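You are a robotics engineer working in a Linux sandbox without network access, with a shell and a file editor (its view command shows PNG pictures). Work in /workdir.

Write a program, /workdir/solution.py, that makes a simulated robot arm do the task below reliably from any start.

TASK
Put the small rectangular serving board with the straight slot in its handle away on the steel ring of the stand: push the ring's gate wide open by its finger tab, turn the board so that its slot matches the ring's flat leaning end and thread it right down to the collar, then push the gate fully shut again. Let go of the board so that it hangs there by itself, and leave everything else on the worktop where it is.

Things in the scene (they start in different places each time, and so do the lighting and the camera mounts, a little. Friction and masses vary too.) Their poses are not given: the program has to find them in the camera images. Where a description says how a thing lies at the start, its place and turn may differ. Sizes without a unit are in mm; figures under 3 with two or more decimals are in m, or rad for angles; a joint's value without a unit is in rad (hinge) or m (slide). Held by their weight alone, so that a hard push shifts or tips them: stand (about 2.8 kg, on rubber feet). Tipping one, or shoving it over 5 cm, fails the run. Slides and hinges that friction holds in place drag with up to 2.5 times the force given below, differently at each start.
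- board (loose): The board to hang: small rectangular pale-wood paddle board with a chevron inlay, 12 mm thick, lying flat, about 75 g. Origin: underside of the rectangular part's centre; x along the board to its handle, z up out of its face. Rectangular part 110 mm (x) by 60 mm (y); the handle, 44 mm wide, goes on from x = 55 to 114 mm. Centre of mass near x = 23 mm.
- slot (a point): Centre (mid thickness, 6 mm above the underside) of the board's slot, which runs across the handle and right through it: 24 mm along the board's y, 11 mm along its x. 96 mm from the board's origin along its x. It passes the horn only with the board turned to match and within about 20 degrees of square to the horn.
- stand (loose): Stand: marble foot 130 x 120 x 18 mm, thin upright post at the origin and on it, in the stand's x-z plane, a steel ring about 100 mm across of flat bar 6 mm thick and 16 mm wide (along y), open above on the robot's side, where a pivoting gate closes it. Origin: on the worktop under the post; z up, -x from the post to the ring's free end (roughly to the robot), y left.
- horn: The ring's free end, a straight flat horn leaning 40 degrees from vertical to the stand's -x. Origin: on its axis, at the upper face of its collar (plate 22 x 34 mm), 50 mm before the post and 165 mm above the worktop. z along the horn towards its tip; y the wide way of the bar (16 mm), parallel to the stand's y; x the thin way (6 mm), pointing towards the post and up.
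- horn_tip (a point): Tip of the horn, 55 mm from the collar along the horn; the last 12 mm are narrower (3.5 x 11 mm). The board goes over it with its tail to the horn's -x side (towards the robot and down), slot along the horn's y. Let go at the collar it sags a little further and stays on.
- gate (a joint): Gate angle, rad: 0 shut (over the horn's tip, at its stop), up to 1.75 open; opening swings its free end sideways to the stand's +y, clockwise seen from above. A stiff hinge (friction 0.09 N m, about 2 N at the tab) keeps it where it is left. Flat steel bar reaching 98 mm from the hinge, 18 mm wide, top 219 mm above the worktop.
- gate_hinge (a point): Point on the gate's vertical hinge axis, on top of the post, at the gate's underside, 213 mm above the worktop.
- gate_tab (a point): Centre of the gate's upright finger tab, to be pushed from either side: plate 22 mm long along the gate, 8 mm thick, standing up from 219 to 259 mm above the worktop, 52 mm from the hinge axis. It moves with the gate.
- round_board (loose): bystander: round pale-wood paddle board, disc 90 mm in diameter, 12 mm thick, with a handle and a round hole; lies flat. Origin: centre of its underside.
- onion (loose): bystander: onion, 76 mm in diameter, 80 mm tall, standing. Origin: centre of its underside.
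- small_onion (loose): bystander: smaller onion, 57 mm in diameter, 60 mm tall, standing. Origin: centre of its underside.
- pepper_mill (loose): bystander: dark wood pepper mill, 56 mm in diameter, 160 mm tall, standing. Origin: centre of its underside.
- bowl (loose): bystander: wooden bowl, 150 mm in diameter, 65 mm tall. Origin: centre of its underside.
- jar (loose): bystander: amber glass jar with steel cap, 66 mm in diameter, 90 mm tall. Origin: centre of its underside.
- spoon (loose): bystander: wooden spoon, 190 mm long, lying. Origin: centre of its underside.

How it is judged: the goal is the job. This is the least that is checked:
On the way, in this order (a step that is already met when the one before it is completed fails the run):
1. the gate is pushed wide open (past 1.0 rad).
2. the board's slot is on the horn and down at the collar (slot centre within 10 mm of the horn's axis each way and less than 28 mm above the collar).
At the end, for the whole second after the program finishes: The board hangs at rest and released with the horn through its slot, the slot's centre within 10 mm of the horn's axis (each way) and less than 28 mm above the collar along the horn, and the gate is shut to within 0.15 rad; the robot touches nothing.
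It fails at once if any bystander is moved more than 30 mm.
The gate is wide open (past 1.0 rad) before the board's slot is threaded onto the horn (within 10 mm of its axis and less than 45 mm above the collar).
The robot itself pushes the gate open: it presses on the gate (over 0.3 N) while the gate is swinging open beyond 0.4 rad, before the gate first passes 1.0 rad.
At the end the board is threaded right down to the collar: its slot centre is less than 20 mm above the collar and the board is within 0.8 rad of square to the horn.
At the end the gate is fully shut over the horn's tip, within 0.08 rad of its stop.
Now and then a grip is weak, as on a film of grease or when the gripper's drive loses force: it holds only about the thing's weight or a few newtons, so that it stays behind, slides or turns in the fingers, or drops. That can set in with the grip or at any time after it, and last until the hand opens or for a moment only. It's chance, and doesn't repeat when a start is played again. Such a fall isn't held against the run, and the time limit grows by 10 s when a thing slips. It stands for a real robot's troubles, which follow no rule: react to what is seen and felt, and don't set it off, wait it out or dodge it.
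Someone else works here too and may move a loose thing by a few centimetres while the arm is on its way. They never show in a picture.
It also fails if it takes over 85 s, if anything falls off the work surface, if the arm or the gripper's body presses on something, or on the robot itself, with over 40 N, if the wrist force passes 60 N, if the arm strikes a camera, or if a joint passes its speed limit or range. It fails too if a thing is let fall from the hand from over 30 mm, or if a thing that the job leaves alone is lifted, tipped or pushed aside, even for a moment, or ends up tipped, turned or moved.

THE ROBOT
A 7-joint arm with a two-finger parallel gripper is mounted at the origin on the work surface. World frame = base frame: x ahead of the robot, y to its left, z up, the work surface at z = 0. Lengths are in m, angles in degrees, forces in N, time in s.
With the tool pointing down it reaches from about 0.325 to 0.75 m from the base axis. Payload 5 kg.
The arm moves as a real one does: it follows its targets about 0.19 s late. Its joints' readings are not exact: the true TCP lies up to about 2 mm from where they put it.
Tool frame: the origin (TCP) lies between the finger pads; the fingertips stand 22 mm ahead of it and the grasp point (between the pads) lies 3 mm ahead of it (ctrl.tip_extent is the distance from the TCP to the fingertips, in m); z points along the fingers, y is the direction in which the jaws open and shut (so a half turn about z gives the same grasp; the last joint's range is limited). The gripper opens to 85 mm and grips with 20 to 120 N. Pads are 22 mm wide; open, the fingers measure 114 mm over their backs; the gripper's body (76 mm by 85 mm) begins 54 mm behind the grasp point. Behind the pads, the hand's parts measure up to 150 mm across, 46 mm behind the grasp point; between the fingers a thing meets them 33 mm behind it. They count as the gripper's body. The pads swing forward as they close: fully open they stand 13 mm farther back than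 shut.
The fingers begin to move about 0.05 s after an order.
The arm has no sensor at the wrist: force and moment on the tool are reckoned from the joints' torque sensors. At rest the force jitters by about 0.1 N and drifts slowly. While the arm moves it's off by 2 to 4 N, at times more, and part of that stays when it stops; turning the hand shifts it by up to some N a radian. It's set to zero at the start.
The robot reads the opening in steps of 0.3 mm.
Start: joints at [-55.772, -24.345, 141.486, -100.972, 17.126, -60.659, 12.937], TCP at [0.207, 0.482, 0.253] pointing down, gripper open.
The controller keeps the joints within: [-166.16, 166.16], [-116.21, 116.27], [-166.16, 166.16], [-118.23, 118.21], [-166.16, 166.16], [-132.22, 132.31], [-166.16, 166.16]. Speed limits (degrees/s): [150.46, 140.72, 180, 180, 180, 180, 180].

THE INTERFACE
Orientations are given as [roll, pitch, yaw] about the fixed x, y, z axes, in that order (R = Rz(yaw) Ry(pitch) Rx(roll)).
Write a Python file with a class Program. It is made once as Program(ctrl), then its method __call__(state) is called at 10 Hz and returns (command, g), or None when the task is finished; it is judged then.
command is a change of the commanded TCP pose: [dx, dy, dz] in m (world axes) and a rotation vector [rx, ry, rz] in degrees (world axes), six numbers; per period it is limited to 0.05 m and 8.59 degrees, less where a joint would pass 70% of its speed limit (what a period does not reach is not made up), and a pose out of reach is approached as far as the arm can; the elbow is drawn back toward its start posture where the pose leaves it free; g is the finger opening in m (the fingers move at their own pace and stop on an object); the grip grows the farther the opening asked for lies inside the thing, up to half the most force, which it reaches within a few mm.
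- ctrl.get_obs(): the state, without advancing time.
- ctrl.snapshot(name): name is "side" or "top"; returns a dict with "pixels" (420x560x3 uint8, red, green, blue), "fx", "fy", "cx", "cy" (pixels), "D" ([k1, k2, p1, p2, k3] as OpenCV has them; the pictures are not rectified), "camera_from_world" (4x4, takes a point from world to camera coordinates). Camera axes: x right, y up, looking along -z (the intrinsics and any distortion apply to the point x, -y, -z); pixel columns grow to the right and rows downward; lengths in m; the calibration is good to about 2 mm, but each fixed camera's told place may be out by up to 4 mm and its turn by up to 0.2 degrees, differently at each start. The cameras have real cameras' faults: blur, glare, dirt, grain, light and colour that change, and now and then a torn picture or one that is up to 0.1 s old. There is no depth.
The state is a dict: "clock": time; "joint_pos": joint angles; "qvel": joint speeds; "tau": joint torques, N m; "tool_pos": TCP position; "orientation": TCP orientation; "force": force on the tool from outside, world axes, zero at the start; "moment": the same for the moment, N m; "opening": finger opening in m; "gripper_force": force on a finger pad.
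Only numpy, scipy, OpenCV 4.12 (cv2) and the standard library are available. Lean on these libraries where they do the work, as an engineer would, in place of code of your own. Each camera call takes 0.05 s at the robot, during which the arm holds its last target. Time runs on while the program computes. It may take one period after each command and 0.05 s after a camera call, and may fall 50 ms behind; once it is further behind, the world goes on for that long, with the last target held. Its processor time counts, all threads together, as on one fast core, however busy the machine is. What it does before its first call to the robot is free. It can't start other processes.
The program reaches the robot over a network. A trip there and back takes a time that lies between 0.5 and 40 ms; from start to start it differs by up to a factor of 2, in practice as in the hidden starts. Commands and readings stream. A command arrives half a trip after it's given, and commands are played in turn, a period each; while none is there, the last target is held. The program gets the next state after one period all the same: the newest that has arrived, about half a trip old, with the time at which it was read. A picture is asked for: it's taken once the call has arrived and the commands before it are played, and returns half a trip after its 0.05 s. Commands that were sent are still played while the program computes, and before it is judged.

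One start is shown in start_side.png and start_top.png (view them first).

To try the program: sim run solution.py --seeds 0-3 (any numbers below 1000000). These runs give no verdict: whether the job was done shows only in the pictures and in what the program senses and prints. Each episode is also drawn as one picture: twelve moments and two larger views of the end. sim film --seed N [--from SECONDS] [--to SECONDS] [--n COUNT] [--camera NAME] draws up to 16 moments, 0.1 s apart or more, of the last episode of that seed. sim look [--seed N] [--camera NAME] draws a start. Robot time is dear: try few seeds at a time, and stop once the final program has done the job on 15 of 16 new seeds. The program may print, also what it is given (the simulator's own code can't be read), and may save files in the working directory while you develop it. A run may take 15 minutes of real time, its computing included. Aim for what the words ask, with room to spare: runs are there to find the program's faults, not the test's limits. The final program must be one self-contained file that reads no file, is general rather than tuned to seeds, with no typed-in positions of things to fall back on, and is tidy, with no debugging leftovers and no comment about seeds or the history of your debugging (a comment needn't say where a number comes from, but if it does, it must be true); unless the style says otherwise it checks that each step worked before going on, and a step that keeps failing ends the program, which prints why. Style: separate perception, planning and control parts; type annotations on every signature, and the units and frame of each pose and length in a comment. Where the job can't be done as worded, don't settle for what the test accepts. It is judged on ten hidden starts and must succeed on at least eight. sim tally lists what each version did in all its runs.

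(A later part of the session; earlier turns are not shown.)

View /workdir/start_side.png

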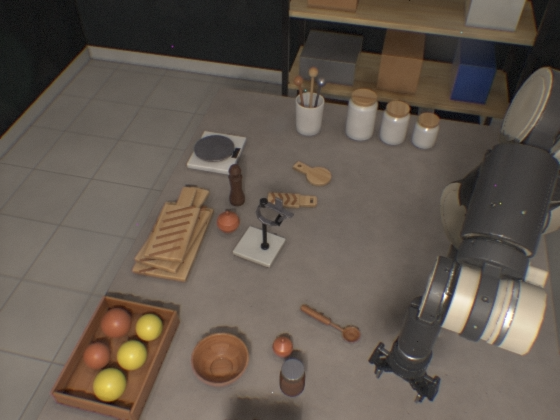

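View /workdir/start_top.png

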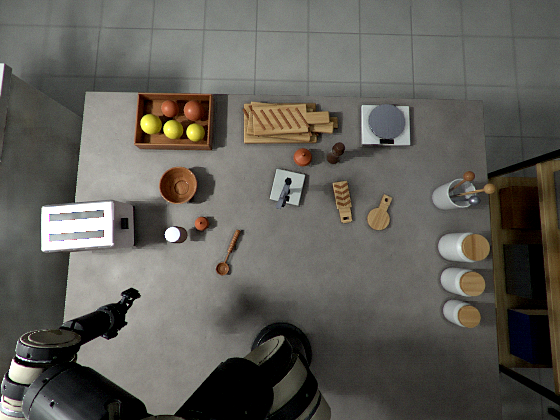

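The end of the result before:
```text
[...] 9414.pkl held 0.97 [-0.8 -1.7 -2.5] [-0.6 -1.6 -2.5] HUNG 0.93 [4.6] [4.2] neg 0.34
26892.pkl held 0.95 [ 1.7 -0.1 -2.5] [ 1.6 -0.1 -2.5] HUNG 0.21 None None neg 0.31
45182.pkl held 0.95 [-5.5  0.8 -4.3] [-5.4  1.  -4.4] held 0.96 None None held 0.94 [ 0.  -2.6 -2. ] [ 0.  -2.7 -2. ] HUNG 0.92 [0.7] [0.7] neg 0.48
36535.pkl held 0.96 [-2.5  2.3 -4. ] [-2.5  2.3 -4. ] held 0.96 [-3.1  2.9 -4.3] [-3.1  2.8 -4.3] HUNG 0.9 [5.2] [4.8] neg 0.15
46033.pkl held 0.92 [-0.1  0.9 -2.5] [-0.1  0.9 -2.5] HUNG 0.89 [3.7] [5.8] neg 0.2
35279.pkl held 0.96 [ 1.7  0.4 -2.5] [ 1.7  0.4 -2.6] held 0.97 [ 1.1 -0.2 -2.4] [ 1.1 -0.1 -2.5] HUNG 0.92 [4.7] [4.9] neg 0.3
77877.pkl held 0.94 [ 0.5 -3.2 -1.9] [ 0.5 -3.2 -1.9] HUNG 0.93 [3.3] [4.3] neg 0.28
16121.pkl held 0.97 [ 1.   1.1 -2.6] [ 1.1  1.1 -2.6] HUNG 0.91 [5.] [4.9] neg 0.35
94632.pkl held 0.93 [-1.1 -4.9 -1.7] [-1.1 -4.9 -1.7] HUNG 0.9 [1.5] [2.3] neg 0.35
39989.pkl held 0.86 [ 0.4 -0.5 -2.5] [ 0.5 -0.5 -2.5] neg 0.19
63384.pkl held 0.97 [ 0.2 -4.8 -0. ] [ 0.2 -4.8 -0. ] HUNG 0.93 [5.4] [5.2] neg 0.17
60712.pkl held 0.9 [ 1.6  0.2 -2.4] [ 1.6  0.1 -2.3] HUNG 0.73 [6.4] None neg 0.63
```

```bash
cd /workdir && cp solution.py dev/keep.py && for v in "np.clip(view.warmth(), 0, 0.4)" "np.clip(view.warmth(), 0, 0.25)"; do sed "s/warm = np.clip(view.warmth(), 0, 0.8).astype(np.float32)/warm = $v.astype(np.float32)/" dev/keep.py > solution.py; echo $v; OMP_NUM_THREADS=1 python3 dev/hung2.py; done; cp dev/keep.py solution.py
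```

```text
np.clip(view.warmth(), 0, 0.4)
50885.pkl held 0.95 [-0.9 -1.7 -2.6] [-0.9 -1.7 -2.6] HUNG 0.9 [3.8] [-1.6] neg 0.22
75601.pkl held 0.96 [ 4.4 -1.4 -1.9] [ 4.4 -1.7 -1.9] HUNG 0.91 [5.6] [6.2] neg 0.21
10283.pkl held 0.9 [-1.  -3.4 -1.9] [-1.  -3.4 -1.9] HUNG 0.9 [2.6] [3.6] neg 0.17
76448.pkl held 0.95 [-4.2 -1.2 -3.6] [-4.2 -1.1 -3.6] HUNG 0.91 [1.2] [3.8] neg 0.45
62303.pkl held 0.94 [-1.4 -1.8 -2.4] [-1.4 -1.8 -2.4] HUNG 0.91 [5.3] [4.8] neg 0.09
61557.pkl held 0.9 [ 1.4 -0.3 -2.6] [ 1.5 -0.1 -2.6] HUNG 0.89 [3.7] [4.2] neg 0.14
9414.pkl held 0.98 [-0.8 -1.7 -2.5] [-0.6 -1.6 -2.5] HUNG 0.93 [4.6] [4.2] neg 0.34
26892.pkl held 0.95 [ 1.7 -0.1 -2.5] [ 1.6 -0.1 -2.5] HUNG 0.21 None None neg 0.31
45182.pkl held 0.94 [-5.5  0.8 -4.3] [-5.4  1.  -4.4] held 0.96 None None held 0.95 [ 0.  -2.6 -2. ] [ 0.  -2.7 -2. ] HUNG 0.92 [0.7] [0.7] neg 0.48
36535.pkl held 0.96 [-2.5  2.3 -4. ] [-2.5  2.3 -4. ] held 0.96 [-3.1  2.9 -4.3] [-3.1  2.8 -4.3] HUNG 0.9 [5.2] [4.8] neg 0.15
46033.pkl held 0.95 [-0.1  0.9 -2.5] [-0.1  0.9 -2.5] HUNG 0.9 [3.7] [5.8] neg 0.2
35279.pkl held 0.96 [ 1.7  0.4 -2.5] [ 1.7  0.4 -2.6] held 0.97 [ 1.1 -0.2 -2.4] [ 1.1 -0.1 -2.5] HUNG 0.92 [4.7] [4.9] neg 0.31
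77877.pkl held 0.95 [ 0.5 -3.2 -1.9] [ 0.5 -3.2 -1.9] HUNG 0.93 [3.3] [4.3] neg 0.28
16121.pkl held 0.97 [ 1.   1.1 -2.6] [ 1.1  1.1 -2.6] HUNG 0.9 [5.] [4.9] neg 0.35
94632.pkl held 0.92 [-1.1 -4.9 -1.7] [-1.1 -4.9 -1.7] HUNG 0.92 [1.7] [2.3] neg 0.35
39989.pkl held 0.86 [ 0.4 -0.5 -2.5] [ 0.5 -0.5 -2.5] neg 0.19
63384.pkl held 0.98 [ 0.2 -4.8 -0. ] [ 0.2 -4.8 -0. ] HUNG 0.92 [5.4] [5.2] neg 0.17
60712.pkl held 0.91 [ 1.6  0.2 -2.4] [ 1.6  0.1 -2.3] HUNG 0.73 [6.4] None neg 0.63
np.clip(view.warmth(), 0, 0.25)
50885.pkl held 0.95 [-0.9 -1.7 -2.6] [-0.9 -1.7 -2.6] HUNG 0.87 [3.8] [-1.6] neg 0.22
75601.pkl held 0.94 [ 4.4 -1.4 -1.9] [ 4.4 -1.7 -1.9] HUNG 0.92 [5.5] [6.2] neg 0.21
10283.pkl held 0.95 [-1.  -3.4 -1.9] [-1.  -3.4 -1.9] HUNG 0.91 [2.6] [3.6] neg 0.17
76448.pkl held 0.92 [-4.2 -1.2 -3.6] [-4.2 -1.1 -3.6] HUNG 0.88 [0.9] [3.8] neg 0.45
62303.pkl held 0.94 [-1.4 -1.8 -2.4] [-1.4 -1.8 -2.4] HUNG 0.92 [5.3] [4.8] neg 0.09
61557.pkl held 0.93 [ 1.5 -0.1 -2.6] [ 1.5 -0.1 -2.6] HUNG 0.9 [3.8] [4.2] neg 0.14
9414.pkl held 0.97 [ 1.3  2.7 -4.1] [-0.6 -1.6 -2.5] HUNG 0.9 [4.7] [4.2] neg 0.34
26892.pkl held 0.92 [ 1.6 -0.1 -2.5] [ 1.6 -0.1 -2.5] HUNG 0.23 None None neg 0.31
45182.pkl held 0.91 [-5.5  0.8 -4.3] [-5.4  1.  -4.4] held 0.93 None None held 0.94 [ 0.  -2.6 -2. ] [ 0.  -2.7 -2. ] HUNG 0.89 [0.4] [0.7] neg 0.48
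36535.pkl held 0.94 [-2.5  2.3 -4. ] [-2.5  2.3 -4. ] held 0.94 [-3.1  2.9 -4.3] [-3.1  2.8 -4.3] HUNG 0.9 [5.2] [4.8] neg 0.15
46033.pkl held 0.96 [-0.   0.7 -2.5] [-0.1  0.9 -2.5] HUNG 0.89 [3.7] [5.8] neg 0.2
35279.pkl held 0.95 [ 1.7  0.5 -2.6] [ 1.7  0.4 -2.6] held 0.95 [ 1.  -0.2 -2.5] [ 1.1 -0.1 -2.5] HUNG 0.91 [4.5] [4.9] neg 0.32
77877.pkl held 0.96 [ 0.5 -3.2 -1.9] [ 0.5 -3.2 -1.9] HUNG 0.91 [3.3] [4.3] neg 0.28
16121.pkl held 0.93 [ 1.   1.1 -2.6] [ 1.1  1.1 -2.6] HUNG 0.87 [4.7] [4.9] neg 0.35
94632.pkl held 0.9 [-1.2 -4.9 -1.7] [-1.1 -4.9 -1.7] HUNG 0.9 [1.7] [2.3] neg 0.35
39989.pkl held 0.87 [ 0.5 -0.5 -2.5] [ 0.5 -0.5 -2.5] neg 0.19
63384.pkl held 0.98 [ 0.3 -4.9 -0.2] [ 0.2 -4.8 -0. ] HUNG 0.91 [5.3] [5.2] neg 0.17
60712.pkl held 0.93 [ 1.6  0.2 -2.4] [ 1.6  0.1 -2.3] HUNG 0.74 [6.4] None neg 0.64
```

```bash
cd /workdir && PYTHONPATH=dev python3 - <<'E'
from ed import *
rep('''    def find_hung_board(self, view: View, stand: Array, hand: Part) -> float | None:
        """Height (m) above the collar at which the board hangs on the horn; None if it does not."""
''','''    def find_hung_board(self, view: View, stand: Array, hand: Part, expected: bool) -> float | None:
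        """Height (m) above the collar at which the board hangs on the horn; None if it does not.

        Where it is `expected` there, a faint match is enough.
        """
''')
rep('''        seen = self.find_raised_board(view, board, 0.028 * axis[None], board @ SLOT, sags, hand, self.FAINT_SCORE)
''','''        least_score = self.FAINT_SCORE if expected else self.SURE_SCORE
        seen = self.find_raised_board(view, board, 0.028 * axis[None], board @ SLOT, sags, hand, least_score)
''')
rep('''        for _ in range(self.ATTEMPTS):
            try:
                grip = choose_grip(self.stand)
                yield from self.take_board(grip)
                if not (yield from self.hang_board(grip)):
                    continue
            except BoardLost:
                print("The board slipped out of the fingers.")
            if (yield from self.check_board()):
                break
''','''        for _ in range(self.ATTEMPTS):
            grip, threaded = choose_grip(self.stand), False
            try:
                yield from self.take_board(grip)
                threaded = yield from self.hang_board(grip)
                if not threaded:
                    continue
            except BoardLost:
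                print("The board slipped out of the fingers.")
            if (yield from self.check_board(threaded)):
                break
''')
rep('''    def check_board(self) -> Steps:
        """After the board has left the hand: whether it hangs at the collar. If not, find where it lies."""
''','''    def check_board(self, threaded: bool) -> Steps:
        """Whether the board, `threaded` and let go or else lost, hangs at the collar. If not, find where it lies."""
''')
rep('''self.eyes.find_hung_board(view, self.stand, self.hand_part())''','''self.eyes.find_hung_board(view, self.stand, self.hand_part(), threaded)''')
save()
E
awk 'length>120' solution.py; python3 -m pyflakes solution.py 2>/dev/null; dev/go 601
```

```text
seed 601: ran (84.52 s, 3.2 s of it while the program computed)
  peaks (forces smoothed over 0.04 s; joint_speed as a share of its limit): {'wrist_N': 26.73, 'joint_speed': 0.48}
      4.2       find_stand [638.3 -27.5   9.2]
      5.4   8.4 swing_gate 1.8896291172131896 [-131  -49  133  -72   35  -74   84]
     11.1       find_board [ 587.8 -212.1  143.2] 0.5
      9.2  11.1 hover_over_board  [-159  -45  156  -89   22  -51   28]
     11.1       transfer [ 415.5 -195.2    0. ] Grip(along=0.043, lean=np.float64(0.0), flipped=True) 0.04
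     11.1  14.5 grasp True [-159  -53  160  -94   26  -38   26]
     17.6  17.9 ease_grip  [-147  -60  134 -109   67  -43  127]
     22.1       find_board [ 404.8 -196.2    1.8] 0.74
     19.0  22.1 hover_over_board  [-160  -31  164 -113   15  -41   -4]
     22.1  26.2 grasp True [-162  -69  161  -76   20  -80   -9]
     28.8       find_stand [638.4 -27.7   9.7]
     28.8       find_raised_board [-1.5 -2.2  2.1] 0.9
     28.8       measure_grip [-0.2 -4.3 -1.3]
    plan 40 [[0.0, 0.0], [0.0, 0.0], [1.0, 3.0], [2.0, 3.0]]
     35.4       centre 0 False [0.2 1.2]
     39.0       centre 1 False [  0.2 -14.1]
     28.8  41.8 THREAD False [  0.2 -14.1] peak 6.7 [-126  -20  141 -117   20  -51   -8]
     43.2       find_stand [638.3 -27.9   9.5]
     43.2       find_raised_board [-1.8 -2.   1.9] 0.8
     43.2       measure_grip [-0.6 -4.1 -1.3]
    plan 40 [[0.0, 0.0], [0.0, 0.0], [1.0, 3.0], [2.0, 3.0]]
     52.2       centre 0 False [2.7 1.2]
     56.5       centre 1 False [2.7 5.9]
     43.2  59.3 THREAD False [2.7 5.9] peak 7.9 [-120  -22  135 -117   23  -51  -10]
     60.5       find_stand [636.5 -24.2   6.7]
     60.5       find_raised_board [-1.8 -2.2  2.1] 1.1
     60.5       measure_grip [-0.3 -4.  -1.4]
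    plan 40 [[0.0, 0.0], [1.0, 0.0], [2.0, 3.0], [3.0, 3.0]]
     66.4       centre 0 True [-0.5  1.2]
     68.5       centre 1 True [-0.5 -4.9]
     60.5  71.1 THREAD True [-0.5 -5.1] peak 9.7 [-130  -38  145 -111   33  -42  -11]
     73.9       find_stand [636.2 -23.7   6.8]
     73.9       find_raised_board [ 7.7  0.9 -9.2] -22.0
     73.9       find_hung_board 6.3
     71.6  73.9 check_board True [-133  -34  139  -77   22  -77   -1]
     76.3       find_stand [636.5 -24.8   7.1]
     77.6  80.6 swing_gate 1.1435129708843306 [-142  -30  159  -88   11  -64    7]
     73.9  83.2 shut_gate  [-135  -28  148  -83   15  -74    4]
    Done: the board hangs at the collar and the gate is shut.
    log 60712
1 run
```

```bash
cd /workdir && cat dev/tr.py; python3 dev/tr.py 60712 30 42; python3 - <<E
import pickle
L=pickle.load(open('dev/runs/60712.pkl','rb'))
print([(i,f[0]) for i,f in enumerate(L['fits'])]); print([(i,l[0]) for i,l in enumerate(L['looks'])])
E
python3 dev/big.py 60712 7 9 11
```

View /workdir/dev/z.png

```text
import sys,pickle;sys.path.insert(0,'/workdir')
from solution import *
np.set_printoptions(precision=1,suppress=True,linewidth=200)
L=pickle.load(open('/workdir/dev/runs/%s.pkl'%sys.argv[1],'rb'));a=list(map(float,sys.argv[2:]))
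for i,(tag,st,T,C,j) in enumerate(L['log']):
    if any(x<=st['clock']<=y for x,y in zip(a[::2],a[1::2])):
        p=T[:3,3]*1e3;F=st['force'];e=(C-T)[:3,3]*1e3
        if tag=='thread':
            k,S,B=[t for t in L['thread'] if t[0]<=i][-1];H=S@HORN;p=((inv(H)@T@inv(B)@SLOT)[:3,3]-[0,0,.006])*1e3;F=F@H[:3,:3];e=e@H[:3,:3]
        print('%.1f'%st['clock'],tag,p,e,F,'j%.1f o%.1f g%.1f'%(j*1e3,st['opening']*1e3,st['gripper_force']))
30.1 thread [16.4 -0.7 90.3] [-12.4   1.1 -12.5] [ 0.9  2.1 -0.3] j50.0 o56.7 g63.9
30.1 thread [11.2 -0.3 86.1] [ -8.6   1.  -12.4] [ 0.9  1.8 -0.6] j50.0 o56.7 g63.9
30.2 thread [ 7.4  0.2 82.1] [ -4.8   0.7 -12.4] [-0.3  1.6 -0.7] j50.0 o56.7 g63.9
30.4 thread [ 4.9  0.7 78.3] [ -2.4   0.3 -11.8] [0.2 2.4 0.3] j50.0 o56.7 g63.9
30.4 thread [ 3.2  0.9 74.5] [ -0.7   0.2 -10.4] [ 1.4  2.3 -0. ] j50.0 o56.7 g63.9
30.6 thread [ 2.4  1.1 71. ] [ 0.2  0.1 -8.2] [ 0.1  2.5 -1.5] j50.0 o56.7 g63.9
30.6 thread [ 2.5  1.3 67.8] [ 0.1 -0.1 -5.2] [-0.5  1.9  0.8] j50.0 o56.7 g63.9
30.8 thread [ 2.5  1.4 65.4] [ 0.2 -0.1 -2.7] [ 0.7  1.7 -0. ] j50.0 o56.7 g63.9
30.9 thread [ 2.6  1.3 64.1] [ 0.1 -0.1 -1.2] [ 0.5  1.9 -0. ] j50.0 o56.7 g63.9
30.9 thread [ 2.8  1.4 63.6] [-0.1 -0.2 -0.6] [-0.4  2.2  0.4] j50.0 o56.7 g63.9
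31.1 thread [ 3.1  1.5 63.5] [-0.4 -0.3 -0.4] [-1.6  1.8  0.2] j50.0 o56.7 g63.9
31.1 thread [ 3.2  1.6 63.4] [-0.5 -0.4 -0.3] [-1.   1.8  1. ] j50.0 o56.7 g63.9
31.2 thread [ 3.2  1.6 63.4] [-0.5 -0.4 -0.9] [-1.1  2.1  1. ] j50.0 o56.7 g63.9
31.4 thread [ 3.2  1.5 63.3] [-0.5 -0.3 -2. ] [-0.6  2.2  1. ] j50.0 o56.7 g63.9
31.4 thread [ 3.2  1.5 63.1] [-0.5 -0.2 -3.6] [-1.1  2.5  0.3] j50.0 o56.7 g63.9
31.6 thread [ 3.4  1.2 62.5] [-0.7  0.1 -5.2] [ 0.2  2.3 -0.8] j50.0 o56.7 g63.9
31.6 thread [ 3.6  1.1 61.3] [-1.   0.2 -6.3] [ 0.5  2.3 -1.4] j50.0 o56.7 g63.9
31.8 thread [ 3.4  1.4 59.6] [-0.7 -0.1 -6.9] [-1.3  2.4 -0.1] j50.0 o56.7 g63.9
31.9 thread [ 3.   1.5 57.5] [-0.4 -0.2 -7.1] [0.1 1.1 0.2] j50.0 o56.7 g63.9
31.9 thread [ 2.9  1.5 55.3] [-0.4  0.  -7.2] [1.1 3.1 0.1] j50.0 o56.7 g63.9
32.0 thread [ 2.9  1.4 53.2] [-0.3  0.1 -6.8] [0.4 3.5 0. ] j50.0 o56.7 g63.9
32.1 thread [ 2.9  1.4 51. ] [-0.3  0.  -5.7] [-0.1  3.5 -0.7] j50.0 o56.7 g63.9
32.2 thread [ 2.8  1.5 49. ] [-0.2 -0.1 -4.2] [-0.1  2.4 -0.2] j50.0 o56.7 g64.0
32.4 thread [ 2.7  1.6 47.3] [-0.  -0.2 -2.5] [0.3 2.2 1.2] j50.0 o56.7 g64.0
32.5 thread [ 2.7  1.5 46.1] [-0.  -0.2 -1.2] [0.1 2.5 0.3] j50.0 o56.7 g63.9
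32.5 thread [ 2.8  1.4 45.5] [-0.1 -0.2 -0.6] [0.3 2.1 0.1] j50.0 o56.7 g64.0
32.6 thread [ 2.9  1.4 45.4] [ 0.5 -0.2 -0.4] [-0.9  2.3  0.3] j50.0 o56.7 g64.0
32.8 thread [ 3.   1.3 45.4] [ 1.1 -0.2 -0.3] [-0.7  2.   0.8] j50.0 o56.7 g64.0
32.9 thread [ 3.   1.2 45.4] [ 1.8 -0.1 -0.3] [-0.4  2.3  0.3] j50.0 o56.7 g63.9
33.0 thread [ 3.5  1.1 45.3] [ 2.1  0.  -0.2] [-0.5  1.9  0.6] j50.0 o56.7 g64.0
33.0 thread [ 4.2  1.2 45.2] [ 2.  -0.1 -0.2] [-0.6  1.9  0.2] j50.0 o56.7 g64.0
33.1 thread [ 4.9  1.3 45.2] [ 2.  -0.1 -0.1] [-0.8  1.7 -0.9] j50.0 o56.7 g64.0
33.2 thread [ 5.6  1.3 45.2] [ 2.  -0.1 -0.1] [-0.8  2.1  0. ] j50.0 o56.7 g64.0
33.4 thread [ 6.4  1.4 45.2] [ 1.9 -0.2 -0.1] [-0.7  2.5  0.1] j50.0 o56.7 g64.0
33.5 thread [ 7.1  1.4 45.2] [ 1.9 -0.2 -0.2] [0.2 2.5 0.2] j50.0 o56.7 g64.0
33.5 thread [ 7.8  1.4 45.2] [ 1.9 -0.2 -0.2] [-0.1  2.3 -0.2] j50.0 o56.7 g64.0
33.6 thread [ 8.5  1.4 45.2] [ 1.9 -0.2 -0.1] [-0.   3.3 -0.7] j50.0 o56.7 g64.0
33.8 thread [ 9.2  1.4 45.2] [ 1.9 -0.2 -0.1] [-0.4  3.3 -0.2] j50.0 o56.7 g64.0
33.9 thread [ 9.9  1.4 45.2] [ 1.9 -0.2 -0.1] [-1.   2.4 -0.1] j50.0 o56.7 g64.0
34.0 thread [10.6  1.4 45.2] [ 1.9 -0.2 -0.2] [-0.4  2.5  0.3] j50.0 o56.7 g64.0
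34.0 thread [11.3  1.4 45.2] [ 1.9 -0.2 -0.2] [-0.8  2.7  0.1] j50.0 o56.7 g64.0
34.1 thread [12.   1.4 45.2] [ 1.9 -0.2 -0.2] [-0.7  4.5 -0.1] j50.0 o56.7 g64.0
34.2 thread [12.7  1.4 45.2] [ 1.9 -0.2 -0.2] [-0.4  4.3  0.6] j50.0 o56.7 g64.0
34.4 thread [13.4  1.4 45.2] [ 1.9 -0.2 -0.2] [-0.4  4.3  0.8] j50.0 o56.7 g64.0
34.5 thread [14.1  1.4 45.2] [ 1.9 -0.2 -0.2] [-1.7  3.8  0.3] j50.0 o56.7 g64.0
34.5 thread [14.8  1.4 45.2] [ 1.9 -0.2 -0.2] [-1.8  3.3 -0.4] j50.0 o56.7 g64.0
34.6 thread [15.5  1.4 45.2] [-12.8  -0.2  -0.2] [-1.3  2.7 -0.1] j50.0 o56.7 g64.0
34.8 thread [16.1  1.4 45.2] [-13.4  -0.2  -0.1] [-0.8  2.1  0.2] j50.0 o56.7 g64.0
34.9 thread [12.6  1.1 44.9] [-9.9  0.   0.3] [0.3 2.7 0.5] j50.0 o56.7 g64.0
35.0 thread [ 5.5  0.7 45.3] [-3.5  0.4 -0.4] [1.4 2.4 0.6] j50.0 o56.7 g63.9
35.0 thread [ 3.9  1.6 45.2] [-3.7 -0.4 -0.3] [ 1.7  0.9 -0.7] j50.0 o56.7 g64.0
35.1 thread [ 3.4  2.1 45.1] [-3.2 -0.9  0. ] [ 1.1  1.9 -0.4] j50.0 o56.7 g64.0
35.2 thread [ 2.2  2.  45.2] [-2.  -0.8 -0.1] [ 2.1  3.  -0.4] j50.0 o56.7 g63.9
35.4 thread [ 1.2  1.6 45.3] [-1.   0.6 -0.2] [1.9 3.  0.6] j50.0 o56.7 g63.9
35.5 thread [ 0.9  1.5 45.3] [-0.6  1.6 -0.2] [ 2.2  3.  -0.2] j50.0 o56.7 g63.9
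35.5 thread [ 0.6  1.7 45.2] [-0.4  2.4 -0.2] [ 1.6  2.6 -0.3] j50.0 o56.7 g63.9
35.6 thread [ 0.4  2.3 45.2] [-0.2  2.8 -0.2] [1.4 2.7 0.1] j50.0 o56.7 g63.9
35.8 thread [ 0.4  3.5 45.2] [-0.2  2.8 -0.1] [0.1 1.7 0.5] j50.0 o56.7 g63.9
35.9 thread [ 0.5  4.6 45.2] [-0.2  2.6 -0.1] [0.5 1.1 0.1] j50.0 o56.7 g64.0
36.0 thread [ 0.5  5.6 45.2] [-0.3  2.6 -0.1] [0.7 1.5 0.6] j50.0 o56.7 g63.9
36.0 thread [ 0.5  6.5 45.2] [-0.3  2.7 -0.2] [-0.5  2.1 -0.3] j50.0 o56.7 g63.9
36.1 thread [ 0.5  7.4 45.2] [-0.3  2.7 -0.2] [-0.1  1.  -0.6] j50.0 o56.7 g64.0
36.2 thread [ 0.4  8.4 45.2] [-0.2  2.8 -0.2] [0.  1.1 0. ] j50.0 o56.7 g64.0
36.4 thread [ 0.4  9.4 45.2] [-0.2  2.8 -0.1] [1.5 2.1 0.1] j50.0 o56.7 g64.0
36.5 thread [ 0.4 10.4 45.2] [-0.2  2.8 -0.1] [0.8 2.3 0.1] j50.0 o56.7 g64.0
36.5 thread [ 0.4 11.4 45.2] [-0.2  2.8 -0.1] [-0.5  1.  -0.8] j50.0 o56.7 g64.0
36.6 thread [ 0.4 12.4 45.2] [-0.2  2.8 -0.1] [-1.   1.8 -0.6] j50.0 o56.7 g64.0
36.8 thread [ 0.4 13.4 45.2] [-0.2  2.8 -0.2] [-1.   0.4 -1.3] j50.0 o56.7 g64.0
36.9 thread [ 0.4 14.4 45.2] [-0.2  2.8 -0.1] [ 0.7 -0.1 -1.5] j50.0 o56.7 g64.0
37.0 thread [ 0.4 15.4 45.2] [-0.2  2.8 -0.1] [ 0.4 -0.3 -0.6] j50.0 o56.7 g64.0
37.0 thread [ 0.4 16.4 45.2] [-0.2  2.8 -0.1] [-1.   0.7 -0.2] j50.0 o56.7 g64.0
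37.1 thread [ 0.4 17.4 45.2] [-0.2  2.8 -0.1] [-0.4  1.2  1.8] j50.0 o56.7 g63.9
37.2 thread [ 0.4 18.4 45.2] [ -0.2 -17.2  -0.1] [-1.   3.1  1.9] j50.0 o56.7 g63.9
37.4 thread [ 0.5 19.3 45.2] [ -0.3 -18.1  -0.1] [ 0.1  2.2 -0.1] j50.0 o56.7 g63.9
37.5 thread [ 1.1 16.6 45. ] [ -0.9 -14.9   0.2] [ 0.7  3.  -0.4] j50.0 o56.7 g64.0
37.5 thread [ 0.8  6.9 45. ] [-0.5 -6.8  0.1] [ 0.1  2.2 -0.6] j50.0 o56.7 g63.9
37.6 thread [-0.7 -0.5 45.5] [ 0.9 -0.9 -0.5] [-0.1  3.1 -0.9] j50.0 o56.7 g63.7
37.8 thread [-0.5 -1.2 45.4] [ 0.7 -1.  -0.5] [-0.4  2.3 -0.6] j50.0 o56.7 g63.9
37.9 thread [ 0.2 -0.2 45.2] [ 0.  -2.7 -0.2] [-1.1  3.2 -1.4] j50.0 o56.7 g63.9
38.0 thread [ 0.6  0.3 45.1] [-0.4 -4.  -0. ] [ 0.5  2.1 -2. ] j50.0 o56.7 g63.9
38.0 thread [ 0.9 -0.3 45.1] [-0.6 -4.4 -0. ] [ 0.5  2.7 -0.9] j50.0 o56.7 g63.9
38.1 thread [ 0.8 -1.8 45.2] [-0.5 -3.9 -0.1] [ 1.3  2.6 -1. ] j50.0 o56.7 g63.9
38.2 thread [ 0.5 -3.4 45.2] [-0.3 -3.4 -0.2] [ 0.7  3.4 -0.6] j50.0 o56.7 g63.9
38.4 thread [ 0.4 -4.7 45.2] [-0.2 -3.1 -0.2] [ 0.2  3.6 -0.8] j50.0 o56.7 g63.9
38.5 thread [ 0.4 -5.7 45.2] [-0.2 -3.1 -0.1] [0.7 3.9 0.1] j50.0 o56.7 g63.9
38.5 thread [ 0.5 -6.7 45.2] [-0.2 -3.1 -0.2] [ 0.2  4.2 -1.4] j50.0 o56.7 g63.9
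38.6 thread [ 0.5 -7.6 45.2] [-0.3 -6.4 -0.2] [ 0.5  4.8 -1.9] j50.0 o56.7 g63.9
38.8 thread [ 0.5 -8.7 45.2] [-0.3 -5.4 -0.2] [-0.1  4.8 -2. ] j50.0 o56.7 g63.9
38.9 thread [  0.6 -10.2  45.2] [-0.4 -3.8 -0.1] [ 0.4  3.4 -0.9] j50.0 o56.7 g63.9
39.0 thread [  0.5 -12.9  45.2] [-0.2 -1.3  0.1] [-1.   4.2 -0.2] j50.0 o56.7 g63.9
39.0 thread [  0.3 -13.9  45.2] [-0.1 -0.3  2.3] [ 1.6  7.5 -1.7] j50.0 o56.7 g64.2
39.1 thread [  0.3 -13.8  45.2] [-0.  -0.5  4.4] [ 1.4  6.9 -1.3] j50.0 o56.7 g64.1
39.2 thread [ -0.  -13.5  45.7] [ 0.3 -0.7  5.9] [ 1.3  5.1 -1.8] j50.0 o56.7 g64.1
39.4 thread [ -0.2 -13.5  47.1] [ 0.5 -0.8  6.5] [ 0.7  4.8 -3.1] j50.0 o56.7 g64.0
39.5 thread [  0.  -13.6  49.3] [ 0.3 -0.9  6.4] [-1.9  5.9 -2. ] j50.0 o56.7 g63.9
39.5 thread [  0.5 -13.8  51.6] [-0.2 -0.8  6.3] [-0.8  5.7 -3. ] j50.0 o56.7 g63.9
39.6 thread [  0.8 -13.9  53.6] [-0.4 -0.7  6.3] [-1.1  4.7 -1.7] j50.0 o56.7 g64.0
39.8 thread [  0.6 -13.9  55.5] [-0.3 -0.5  6.3] [ 0.7  4.7 -2.6] j50.0 o56.7 g64.0
39.9 thread [  0.4 -14.2  57.4] [-0.1 -0.2  6.3] [-1.1  2.3 -1.7] j50.0 o56.7 g63.9
40.0 thread [  0.2 -14.3  59.4] [ 0.1 -0.   6.4] [-0.4  1.6 -1.3] j50.0 o56.7 g63.9
40.0 thread [  0.2 -14.3  61.3] [0.1 0.  6.4] [-0.2  1.1 -1.1] j50.0 o56.7 g63.9
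40.1 thread [  1.  -14.6  63.4] [-0.6  0.4  6.5] [ 0.1  2.  -2.2] j50.0 o56.7 g63.9
40.2 thread [  1.  -14.3  65.4] [-0.6  0.1  6.5] [-1.5  1.1 -1. ] j50.0 o56.7 g63.9
40.4 thread [  0.8 -13.7  67.3] [-0.4 -0.4  6.5] [ 0.1  1.4 -2.1] j50.0 o56.7 g64.0
40.5 thread [  0.7 -13.6  69.3] [-0.3 -0.5  6.5] [ 0.1  2.5 -2.8] j50.0 o56.7 g63.9
40.5 thread [  0.6 -13.7  71.3] [-0.2 -0.4  6.4] [ 0.3  1.6 -2.8] j50.0 o56.7 g63.9
40.6 thread [  0.5 -13.9  73.4] [-0.2 -0.3  6.4] [ 0.3  1.7 -1.4] j50.0 o56.7 g63.9
40.8 thread [  0.5 -13.9  75.4] [-0.2 -0.2  6.3] [ 0.1  1.4 -1.5] j50.0 o56.7 g63.9
40.9 thread [  0.5 -13.9  77.4] [-0.2 -0.2  6.1] [ 0.   3.3 -1.3] j50.0 o56.7 g63.9
41.0 thread [  0.5 -13.9  79.4] [-0.2 -0.2  6. ] [ 0.6  0.6 -2.7] j50.0 o56.7 g63.9
41.0 thread [  0.4 -14.   81.4] [-0.2 -0.2  5.9] [-0.2  2.7 -1.6] j50.0 o56.7 g63.9
41.1 thread [  0.4 -13.9  83.4] [-0.2 -0.2  5.9] [-1.3  3.6 -1. ] j50.0 o56.7 g63.9
41.2 thread [  0.5 -13.9  85.4] [-0.3 -0.2  5.8] [ 0.1  3.1 -2.9] j50.0 o56.7 g63.9
41.4 thread [  0.5 -13.9  87.4] [-0.3 -0.3  5.8] [-0.3  3.7 -1.3] j50.0 o56.7 g63.9
41.5 thread [  0.5 -13.9  89.4] [-0.3 -0.3  5.8] [ 0.6  3.5 -2.3] j50.0 o56.7 g63.9
41.5 thread [  0.5 -13.9  91.4] [-0.3 -0.2  5.8] [ 1.4  2.5 -2.9] j50.0 o56.7 g63.9
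41.6 thread [  0.5 -13.9  93.4] [-0.2 -0.2  5.8] [ 0.6  1.4 -1.9] j50.0 o56.7 g63.9
41.8  [445.6 -71.5 200.3] [-1.8 -0.2  4.7] [ 1.6  2.4 -0.3] j50.0 o56.7 g63.9
41.9  [444.4 -71.7 201.9] [0.9 0.9 6.9] [ 1.   2.5 -1.4] j50.0 o56.7 g63.9
42.0  [443.8 -71.6 203.7] [ 3.7  2.2 10.9] [ 0.5  1.8 -1.2] j50.0 o56.7 g63.9
[(0, 2), (1, 2), (2, 2), (3, 3), (4, 4), (5, 5), (6, 6), (7, 6), (8, 7), (9, 7), (10, 8), (11, 8), (12, 9), (13, 9), (14, 10)]
[(0, '  0.0'), (1, '  0.0'), (2, '  4.2'), (3, ' 11.1'), (4, ' 22.1'), (5, ' 28.8'), (6, ' 43.2'), (7, ' 60.5'), (8, ' 73.9'), (9, ' 76.3')]
```

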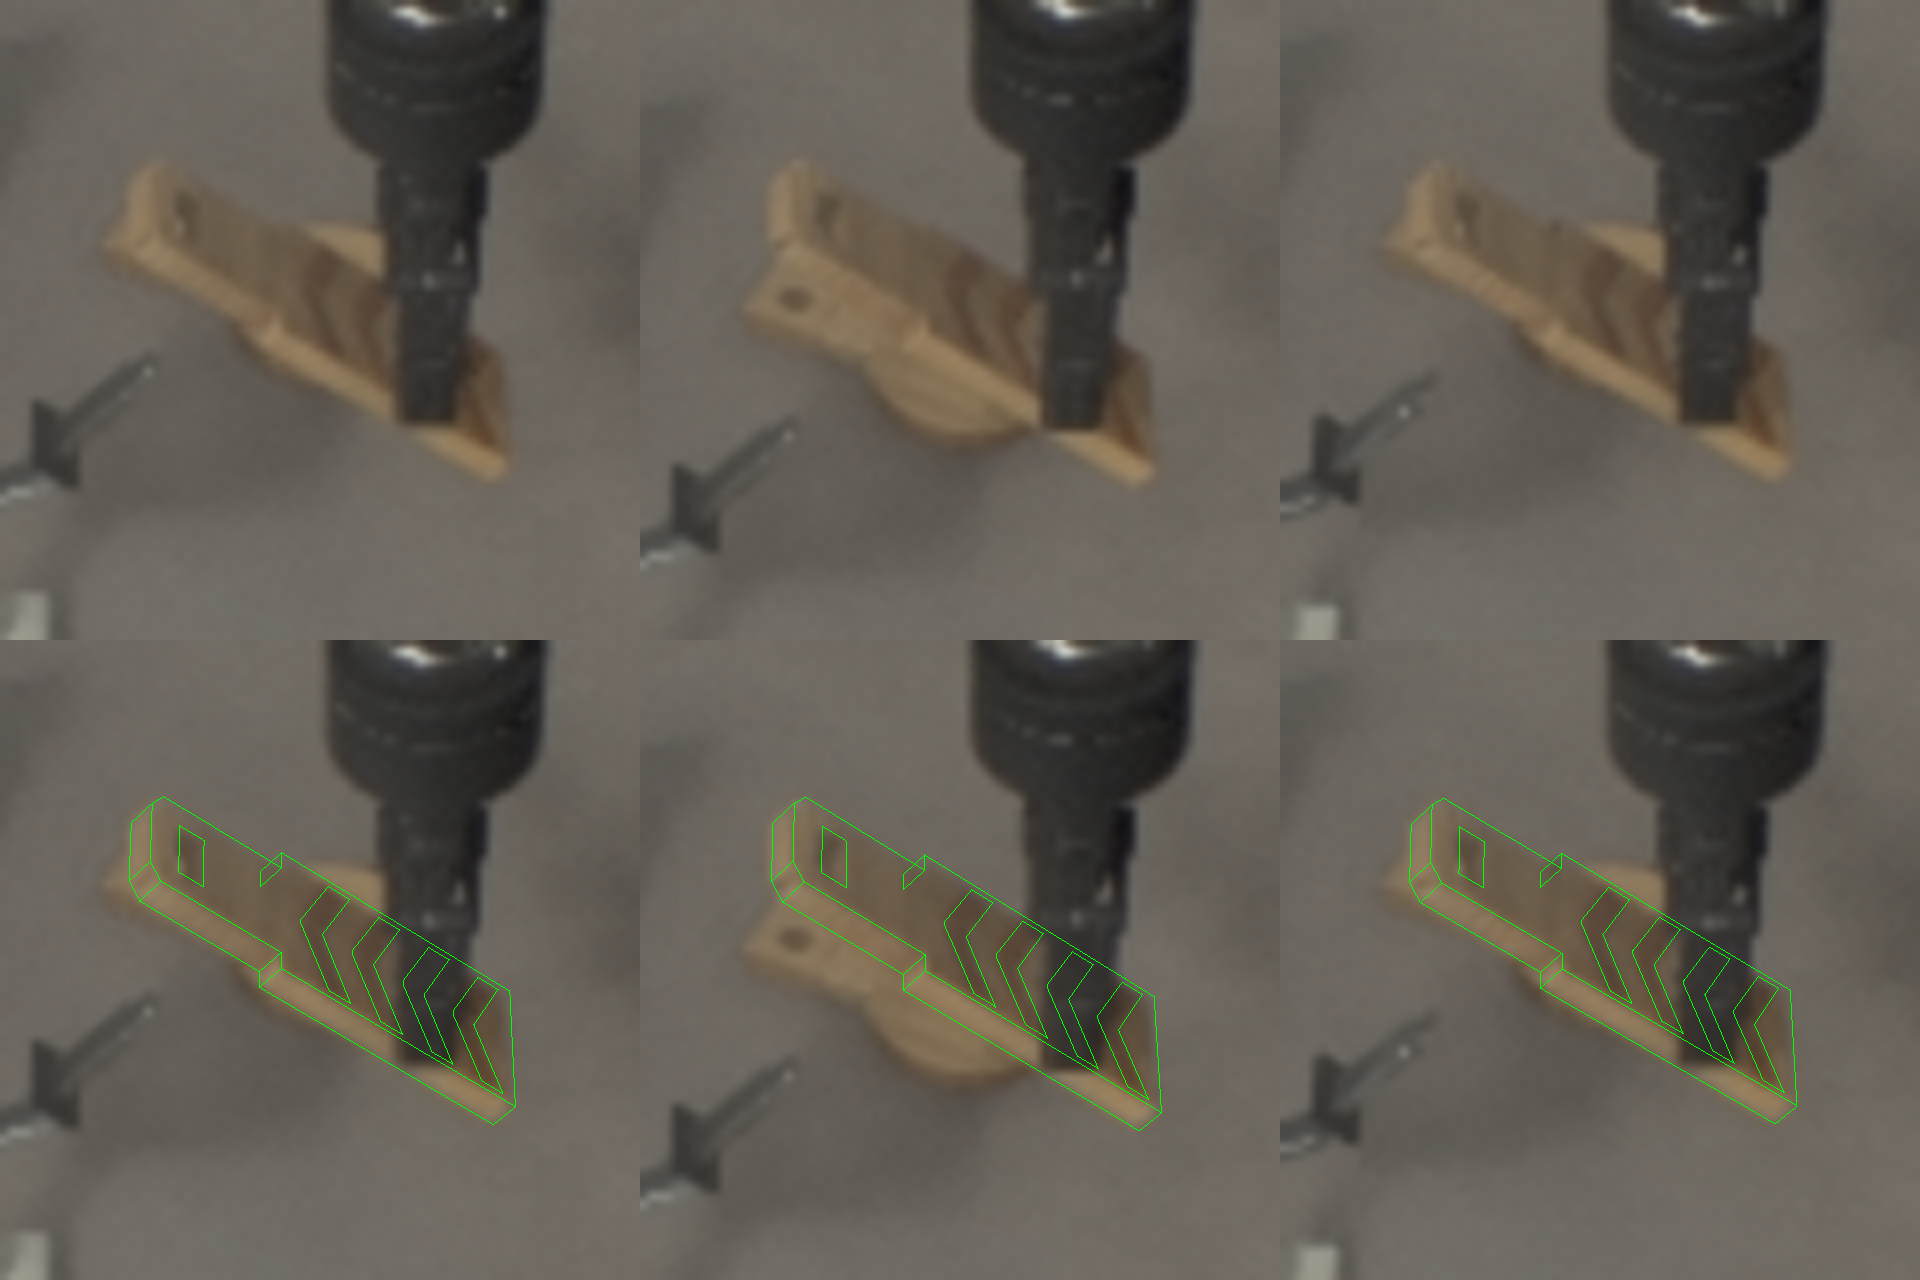

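```bash
cd /workdir && grep -E "^seed|find_raised_board|measure_grip|THREAD|^ +plan|centre " dev/all.txt | python3 -c "
import sys,re
seed=None;row=[]
for l in sys.stdin:
    l=l.strip()
    if l.startswith('seed'):seed=l.split()[1];row=[]
    elif 'find_raised' in l:fr=l.split('find_raised_board')[1]
    elif 'measure_grip' in l:row=[fr,l.split('measure_grip')[1]]
    elif l.startswith('plan'):row.append(l[:8])
    elif 'centre' in l:row.append(l.split()[2]+l.split()[3][0])
    elif 'THREAD' in l:print(seed,*row,l.split('THREAD')[1].split('peak')[0]);row=[]
" | tail -70; python3 dev/tr.py 60712 45 58 | awk 'NR%2==0'
```

```text
4:  [-4.6  0.7 -1.2] 0.0  [-4.2 -1.1 -3.6] 0T 1T  True [ 2.7 -0.4] 
5:  [-0.2  0.  -0. ] -1.0  [-1.  -3.4 -1.9] 0T 1T  True [1.3 2.3] 
7:  [-0.   0.8 -0.7] 0.7  [ 0.9  0.1 -2.7] 0T 1T  True [3.6 2.9] 
8:  [-3.9 -2.1  1.1] 2.4  [-1.4 -1.8 -2.4] 0T 1T  True [ 3.3 -0. ] 
9:  [-2.4  3.5 -3.4] -0.3  [-2.5  2.6 -4. ] 0T 1T  True [ 2.5 -2.1] 
2:  [ 0.4  1.3 -1.3] -1.4  [-0.6 -1.6 -2.5] plan 55  0T 1T  True [3.6 1.9] 
6:  [ 2.   1.7 -1.3] -0.5  [ 1.5 -0.1 -2.6] plan 55  0T 1T  True [2.4 3.6] 
10:  [-3.9  3.6 -3.6] -1.8  [-5.4  1.2 -4.4] plan 40  0T 1T  True [2.1 2. ] 
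10:  [ 1.7  0.8 -0.4] -2.1  [ 0.  -2.6 -2. ] plan 40  0T 1T  True [ 1.  -1.1] 
9:  [-3.   3.7 -3.8] -0.4  [-3.1  2.8 -4.3] plan 30  0T 1T  True [ 1.7 -2.2] 
1:  [ 0.   2.  -1.6] -0.2  [-0.1  0.9 -2.5] plan 50  0T 1T  True [2.  3.7] 
108:  [-0.7 -0.1  0. ] 1.3  [ 1.1 -0.1 -2.5] plan 55  0T 1T  True [3.2 2.1] 
200:  [ 0.3 -1.   0.9] 0.1  [ 0.6 -3.1 -1.9] plan 55  0T 1T  True [5.1 4.8] 
305:  [-0.   1.2 -1. ] 0.6  [ 1.   1.  -2.6] plan 55  0T 1T  True [3.5 0.6] 
11:  [-1.7 -2.5  1.7] 0.2  [-1.1 -4.9 -1.7] plan 40  0T 1T  True [3.4 1. ] 
411:  [ -3.2  15.8 -11.7] 1.3  [-2.4 20.6 -7.3] plan 40  0F 1F  False [ 2.7 -8.2] 
506:  [ 3.7  1.9 -1.2] -4.3  [-1.6 -3.4 -0.3] plan 50  0T 1T  True [4.9 0.9] 
506:  [ 5.2  1.  -0.1] -4.2  [ 0.2 -4.8 -0. ] plan 50  0T 1T  True [4.9 0.7] 
601:  [-1.3 -1.4  1.3] 3.0  [ 1.6  0.1 -2.3] plan 40  0T 1T  True [ 1.3 -0.5] 
601:  [-1.5 -2.2  2.1] 0.9  [-0.2 -4.3 -1.3] plan 40  0F 1F  False [  0.2 -14.1] 
601:  [-1.8 -2.   1.9] 0.8  [-0.6 -4.1 -1.3] plan 40  0F 1F  False [2.7 5.9] 
601:  [-1.8 -2.2  2.1] 1.1  [-0.3 -4.  -1.4] plan 40  0T 1T  True [-0.5 -5.1] 
45.1 thread [11.3  0.6 87.4] [ -8.6   0.5 -13.4] [-0.2  3.7  0.4] j50.0 o56.7 g63.9
45.3 thread [ 4.9  1.  78.6] [ -2.3   0.2 -12. ] [-0.3  3.1  0.7] j50.0 o56.7 g63.9
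45.5 thread [ 2.5  1.1 71.2] [ 0.   0.  -8.3] [-0.1  2.  -0.6] j50.0 o56.7 g63.9
45.7 thread [ 2.6  1.3 65.6] [ 0.  -0.1 -2.8] [ 0.4  2.8 -0.6] j50.0 o56.7 g63.9
45.9 thread [ 2.8  1.4 63.6] [-0.1 -0.2 -0.6] [0.3 3.6 0.4] j50.0 o56.7 g63.9
46.1 thread [ 3.2  1.6 63.4] [-0.4 -0.5 -0.3] [0.1 3.  0.5] j50.0 o56.7 g63.9
46.3 thread [ 3.1  1.6 63.3] [-0.5 -0.3 -2. ] [0.3 2.7 0.5] j50.0 o56.7 g63.9
46.5 thread [ 3.3  1.2 62.5] [-0.7  0.1 -5.3] [-1.3  1.5  0.5] j50.0 o56.7 g63.9
46.7 thread [ 3.6  0.9 59.6] [-1.   0.5 -6.9] [ 0.   2.6 -0.6] j50.0 o56.7 g63.9
46.9 thread [ 2.9  1.5 55.3] [-0.3 -0.1 -7.1] [0.3 3.2 0.3] j50.0 o56.7 g63.9
47.1 thread [ 2.8  1.8 50.9] [-0.2 -0.3 -5.7] [-0.1  2.  -0.4] j50.0 o56.7 g64.0
47.3 thread [ 2.7  1.6 47.3] [-0.1 -0.2 -2.5] [-1.   2.3  1. ] j50.0 o56.7 g64.0
47.5 thread [ 2.7  1.5 45.6] [-0.  -0.2 -0.6] [0.4 2.2 1.2] j50.0 o56.7 g64.0
47.7 thread [ 3.   1.4 45.3] [ 1.1 -0.2 -0.3] [0.7 1.6 0.6] j50.0 o56.7 g64.0
47.9 thread [ 3.5  1.3 45.3] [ 2.1 -0.2 -0.2] [-1.1  2.3  1.5] j50.0 o56.7 g64.0
48.1 thread [ 5.   1.9 45.2] [ 1.9 -0.7 -0.1] [-0.6  2.7  0.1] j50.0 o56.7 g64.0
48.3 thread [ 6.4  2.  45.1] [ 1.9 -0.8 -0. ] [-0.8  2.2  1.6] j50.0 o56.7 g64.0
48.5 thread [ 7.8  1.6 45.2] [ 1.9 -0.4 -0.1] [0.7 2.8 0.2] j50.0 o56.7 g64.1
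48.7 thread [ 9.2  1.4 45.2] [ 1.9 -0.2 -0.2] [-0.9  1.4  0.3] j50.0 o56.7 g64.1
48.9 thread [10.6  1.4 45.2] [ 1.9 -0.2 -0.1] [-1.1  2.7  0.7] j50.0 o56.7 g64.1
49.1 thread [12.   1.4 45.2] [ 1.9 -0.2 -0.2] [-1.8  2.8  0.1] j50.0 o56.7 g64.1
49.3 thread [13.4  1.4 45.2] [ 1.9 -0.2 -0.2] [-1.6  2.4 -0.2] j50.0 o56.7 g64.1
49.5 thread [14.8  1.4 45.2] [ 1.9 -0.2 -0.2] [-1.   1.9 -0. ] j50.0 o56.7 g64.1
49.7 thread [16.1  1.4 45.2] [-13.4  -0.2  -0.1] [-0.7  3.   0. ] j50.0 o56.7 g64.1
49.9 thread [ 5.4 -0.4 45.4] [-3.4  1.4 -0.6] [ 0.6  2.1 -0.3] j50.0 o56.7 g64.0
50.1 thread [ 3.5  1.4 45.2] [-2.9 -0.2 -0.1] [ 1.9  2.1 -0.3] j50.0 o56.7 g64.0
50.3 thread [ 1.7  1.2 45.3] [-2.5 -0.1 -0.2] [-0.1  2.2 -0.3] j50.0 o56.7 g64.0
50.5 thread [ 0.3  1.4 45.3] [-2.4 -0.2 -0.2] [ 0.9  1.4 -0.6] j50.0 o56.7 g64.0
50.7 thread [-1.2  1.6 45.2] [-2.4 -0.4 -0.2] [ 1.   0.7 -1.5] j50.0 o56.7 g64.0
50.9 thread [-2.7  1.9 45.1] [-2.3 -0.6 -0.1] [ 0.1  1.4 -1.4] j50.0 o56.7 g64.0
51.1 thread [-4.1  1.5 45.2] [-2.3 -0.4 -0.1] [ 0.6  2.  -0.4] j50.0 o56.7 g64.0
51.3 thread [-5.5  1.5 45.2] [-2.3 -0.3 -0.1] [1.1 2.5 0.4] j50.0 o56.7 g64.0
51.5 thread [-6.9  1.4 45.2] [-2.3 -0.3 -0.1] [0.8 2.7 0.2] j50.0 o56.7 g64.0
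51.7 thread [-8.3  1.4 45.2] [-2.3 -0.2 -0.1] [ 1.2  2.6 -0.6] j50.0 o56.7 g64.0
51.9 thread [-9.7  1.4 45.2] [12.4 -0.2 -0.2] [0.5 4.1 0. ] j50.0 o56.7 g64.0
52.1 thread [-7.   1.8 45.3] [ 9.7 -0.7 -0.4] [-1.   2.3 -0.7] j50.0 o56.7 g64.0
52.3 thread [ 1.8  2.  44.9] [0.9 1.3 0.2] [-1.3  3.1  0. ] j50.0 o56.7 g64.0
52.5 thread [ 2.2  1.6 45.2] [ 0.5  3.4 -0.2] [-0.6  2.4 -0.9] j50.0 o56.7 g64.0
52.7 thread [ 3.3  4.1 45.1] [-0.6  3.1 -0. ] [-1.   2.4 -0.7] j50.0 o56.7 g64.1
52.9 thread [ 3.1  6.5 45.2] [-0.4  2.8 -0.2] [-0.5  0.5  1.4] j50.0 o56.7 g64.0
53.1 thread [ 2.9  8.4 45.3] [-0.2  2.8 -0.2] [-0.2  2.2 -0.9] j50.0 o56.7 g64.0
53.3 thread [ 2.9 10.4 45.2] [-0.2  2.8 -0.2] [-0.8  1.  -1.3] j50.0 o56.7 g64.0
53.5 thread [ 2.9 12.4 45.2] [-0.2 -6.5 -0.2] [-1.3  0.3 -0.3] j50.0 o56.7 g64.0
53.7 thread [ 3.  12.5 45.3] [-0.3 -6.4 -0.2] [ 0.5  1.2 -1.2] j50.0 o56.7 g64.0
53.9 thread [ 2.8  5.7 45.5] [-0.1 -2.1 -0.3] [ 1.9  1.9 -0.3] j50.0 o56.7 g64.0
54.1 thread [ 2.9  5.1 45.2] [-0.2 -3.3 -0.1] [-0.2  2.8  0.2] j50.0 o56.7 g64.0
54.3 thread [ 3.   3.4 45.2] [-0.3 -3.5 -0.1] [ 0.7  3.1 -0.2] j50.0 o56.7 g64.0
54.5 thread [ 2.9  1.1 45.2] [-0.2 -3.2 -0.2] [-1.1  3.3  0.9] j50.0 o56.7 g64.0
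54.7 thread [ 2.9 -0.8 45.2] [-0.2 -3.2 -0.1] [0.9 3.5 0.5] j50.0 o56.7 g64.0
54.9 thread [ 2.9 -2.8 45.2] [-0.2 -3.2 -0.1] [0.1 3.6 0.6] j50.0 o56.7 g64.0
55.1 thread [ 2.9 -4.8 45.2] [-0.2 -3.2 -0.1] [-0.6  4.4 -0. ] j50.0 o56.7 g64.0
55.3 thread [ 2.9 -6.8 45.2] [-0.2 -3.2 -0.1] [-0.3  4.7 -0.5] j50.0 o56.7 g64.0
55.5 thread [ 2.9 -8.8 45.2] [-0.2 -3.2 -0.1] [-0.7  4.1 -0.3] j50.0 o56.7 g64.0
55.7 thread [  2.9 -10.8  45.2] [-0.2 -3.2 -0.1] [-0.1  3.2 -0.4] j50.0 o56.7 g64.0
55.9 thread [  2.9 -12.8  45.2] [-0.2 -3.2 -0.1] [-0.4  3.8  0.1] j50.0 o56.7 g64.0
56.1 thread [  2.9 -14.8  45.2] [-0.2 -3.2 -0.1] [-0.3  4.2  1. ] j50.0 o56.7 g64.0
56.3 thread [  2.9 -16.8  45.2] [-0.2 22.6 -0.2] [0.  3.6 1.2] j50.0 o56.7 g64.0
56.5 thread [ 2.4 -0.8 45.2] [ 0.3  6.8 -0.1] [ 0.8  1.3 -1.1] j50.0 o56.7 g63.9
56.7 thread [ 3.1  9.6 45. ] [-0.3 -3.2  4.4] [-6.8  1.1 -1. ] j50.0 o56.7 g65.1
56.9 thread [ 2.3  8.6 47. ] [ 0.5 -2.7  6.6] [-5.1  3.5 -1.2] j50.0 o56.7 g65.1
57.1 thread [ 2.8  7.2 51.4] [ 0.1 -1.5  6.3] [-5.4  3.4 -2. ] j50.0 o56.7 g65.1
57.3 thread [ 3.1  6.  55.5] [-0.3 -0.5  6.3] [-3.8  3.3 -2.2] j50.0 o56.7 g65.1
57.5 thread [ 3.2  6.1 59.2] [-0.4 -0.2  6.6] [-0.1  2.7 -1.8] j50.0 o56.7 g65.3
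57.7 thread [ 3.8  5.7 63.2] [-0.9  0.2  6.7] [ 0.6  2.3 -2. ] j50.0 o56.7 g65.3
57.9 thread [ 3.3  6.3 67.2] [-0.4 -0.4  6.5] [-0.   1.9 -0.5] j50.0 o56.7 g65.3
```

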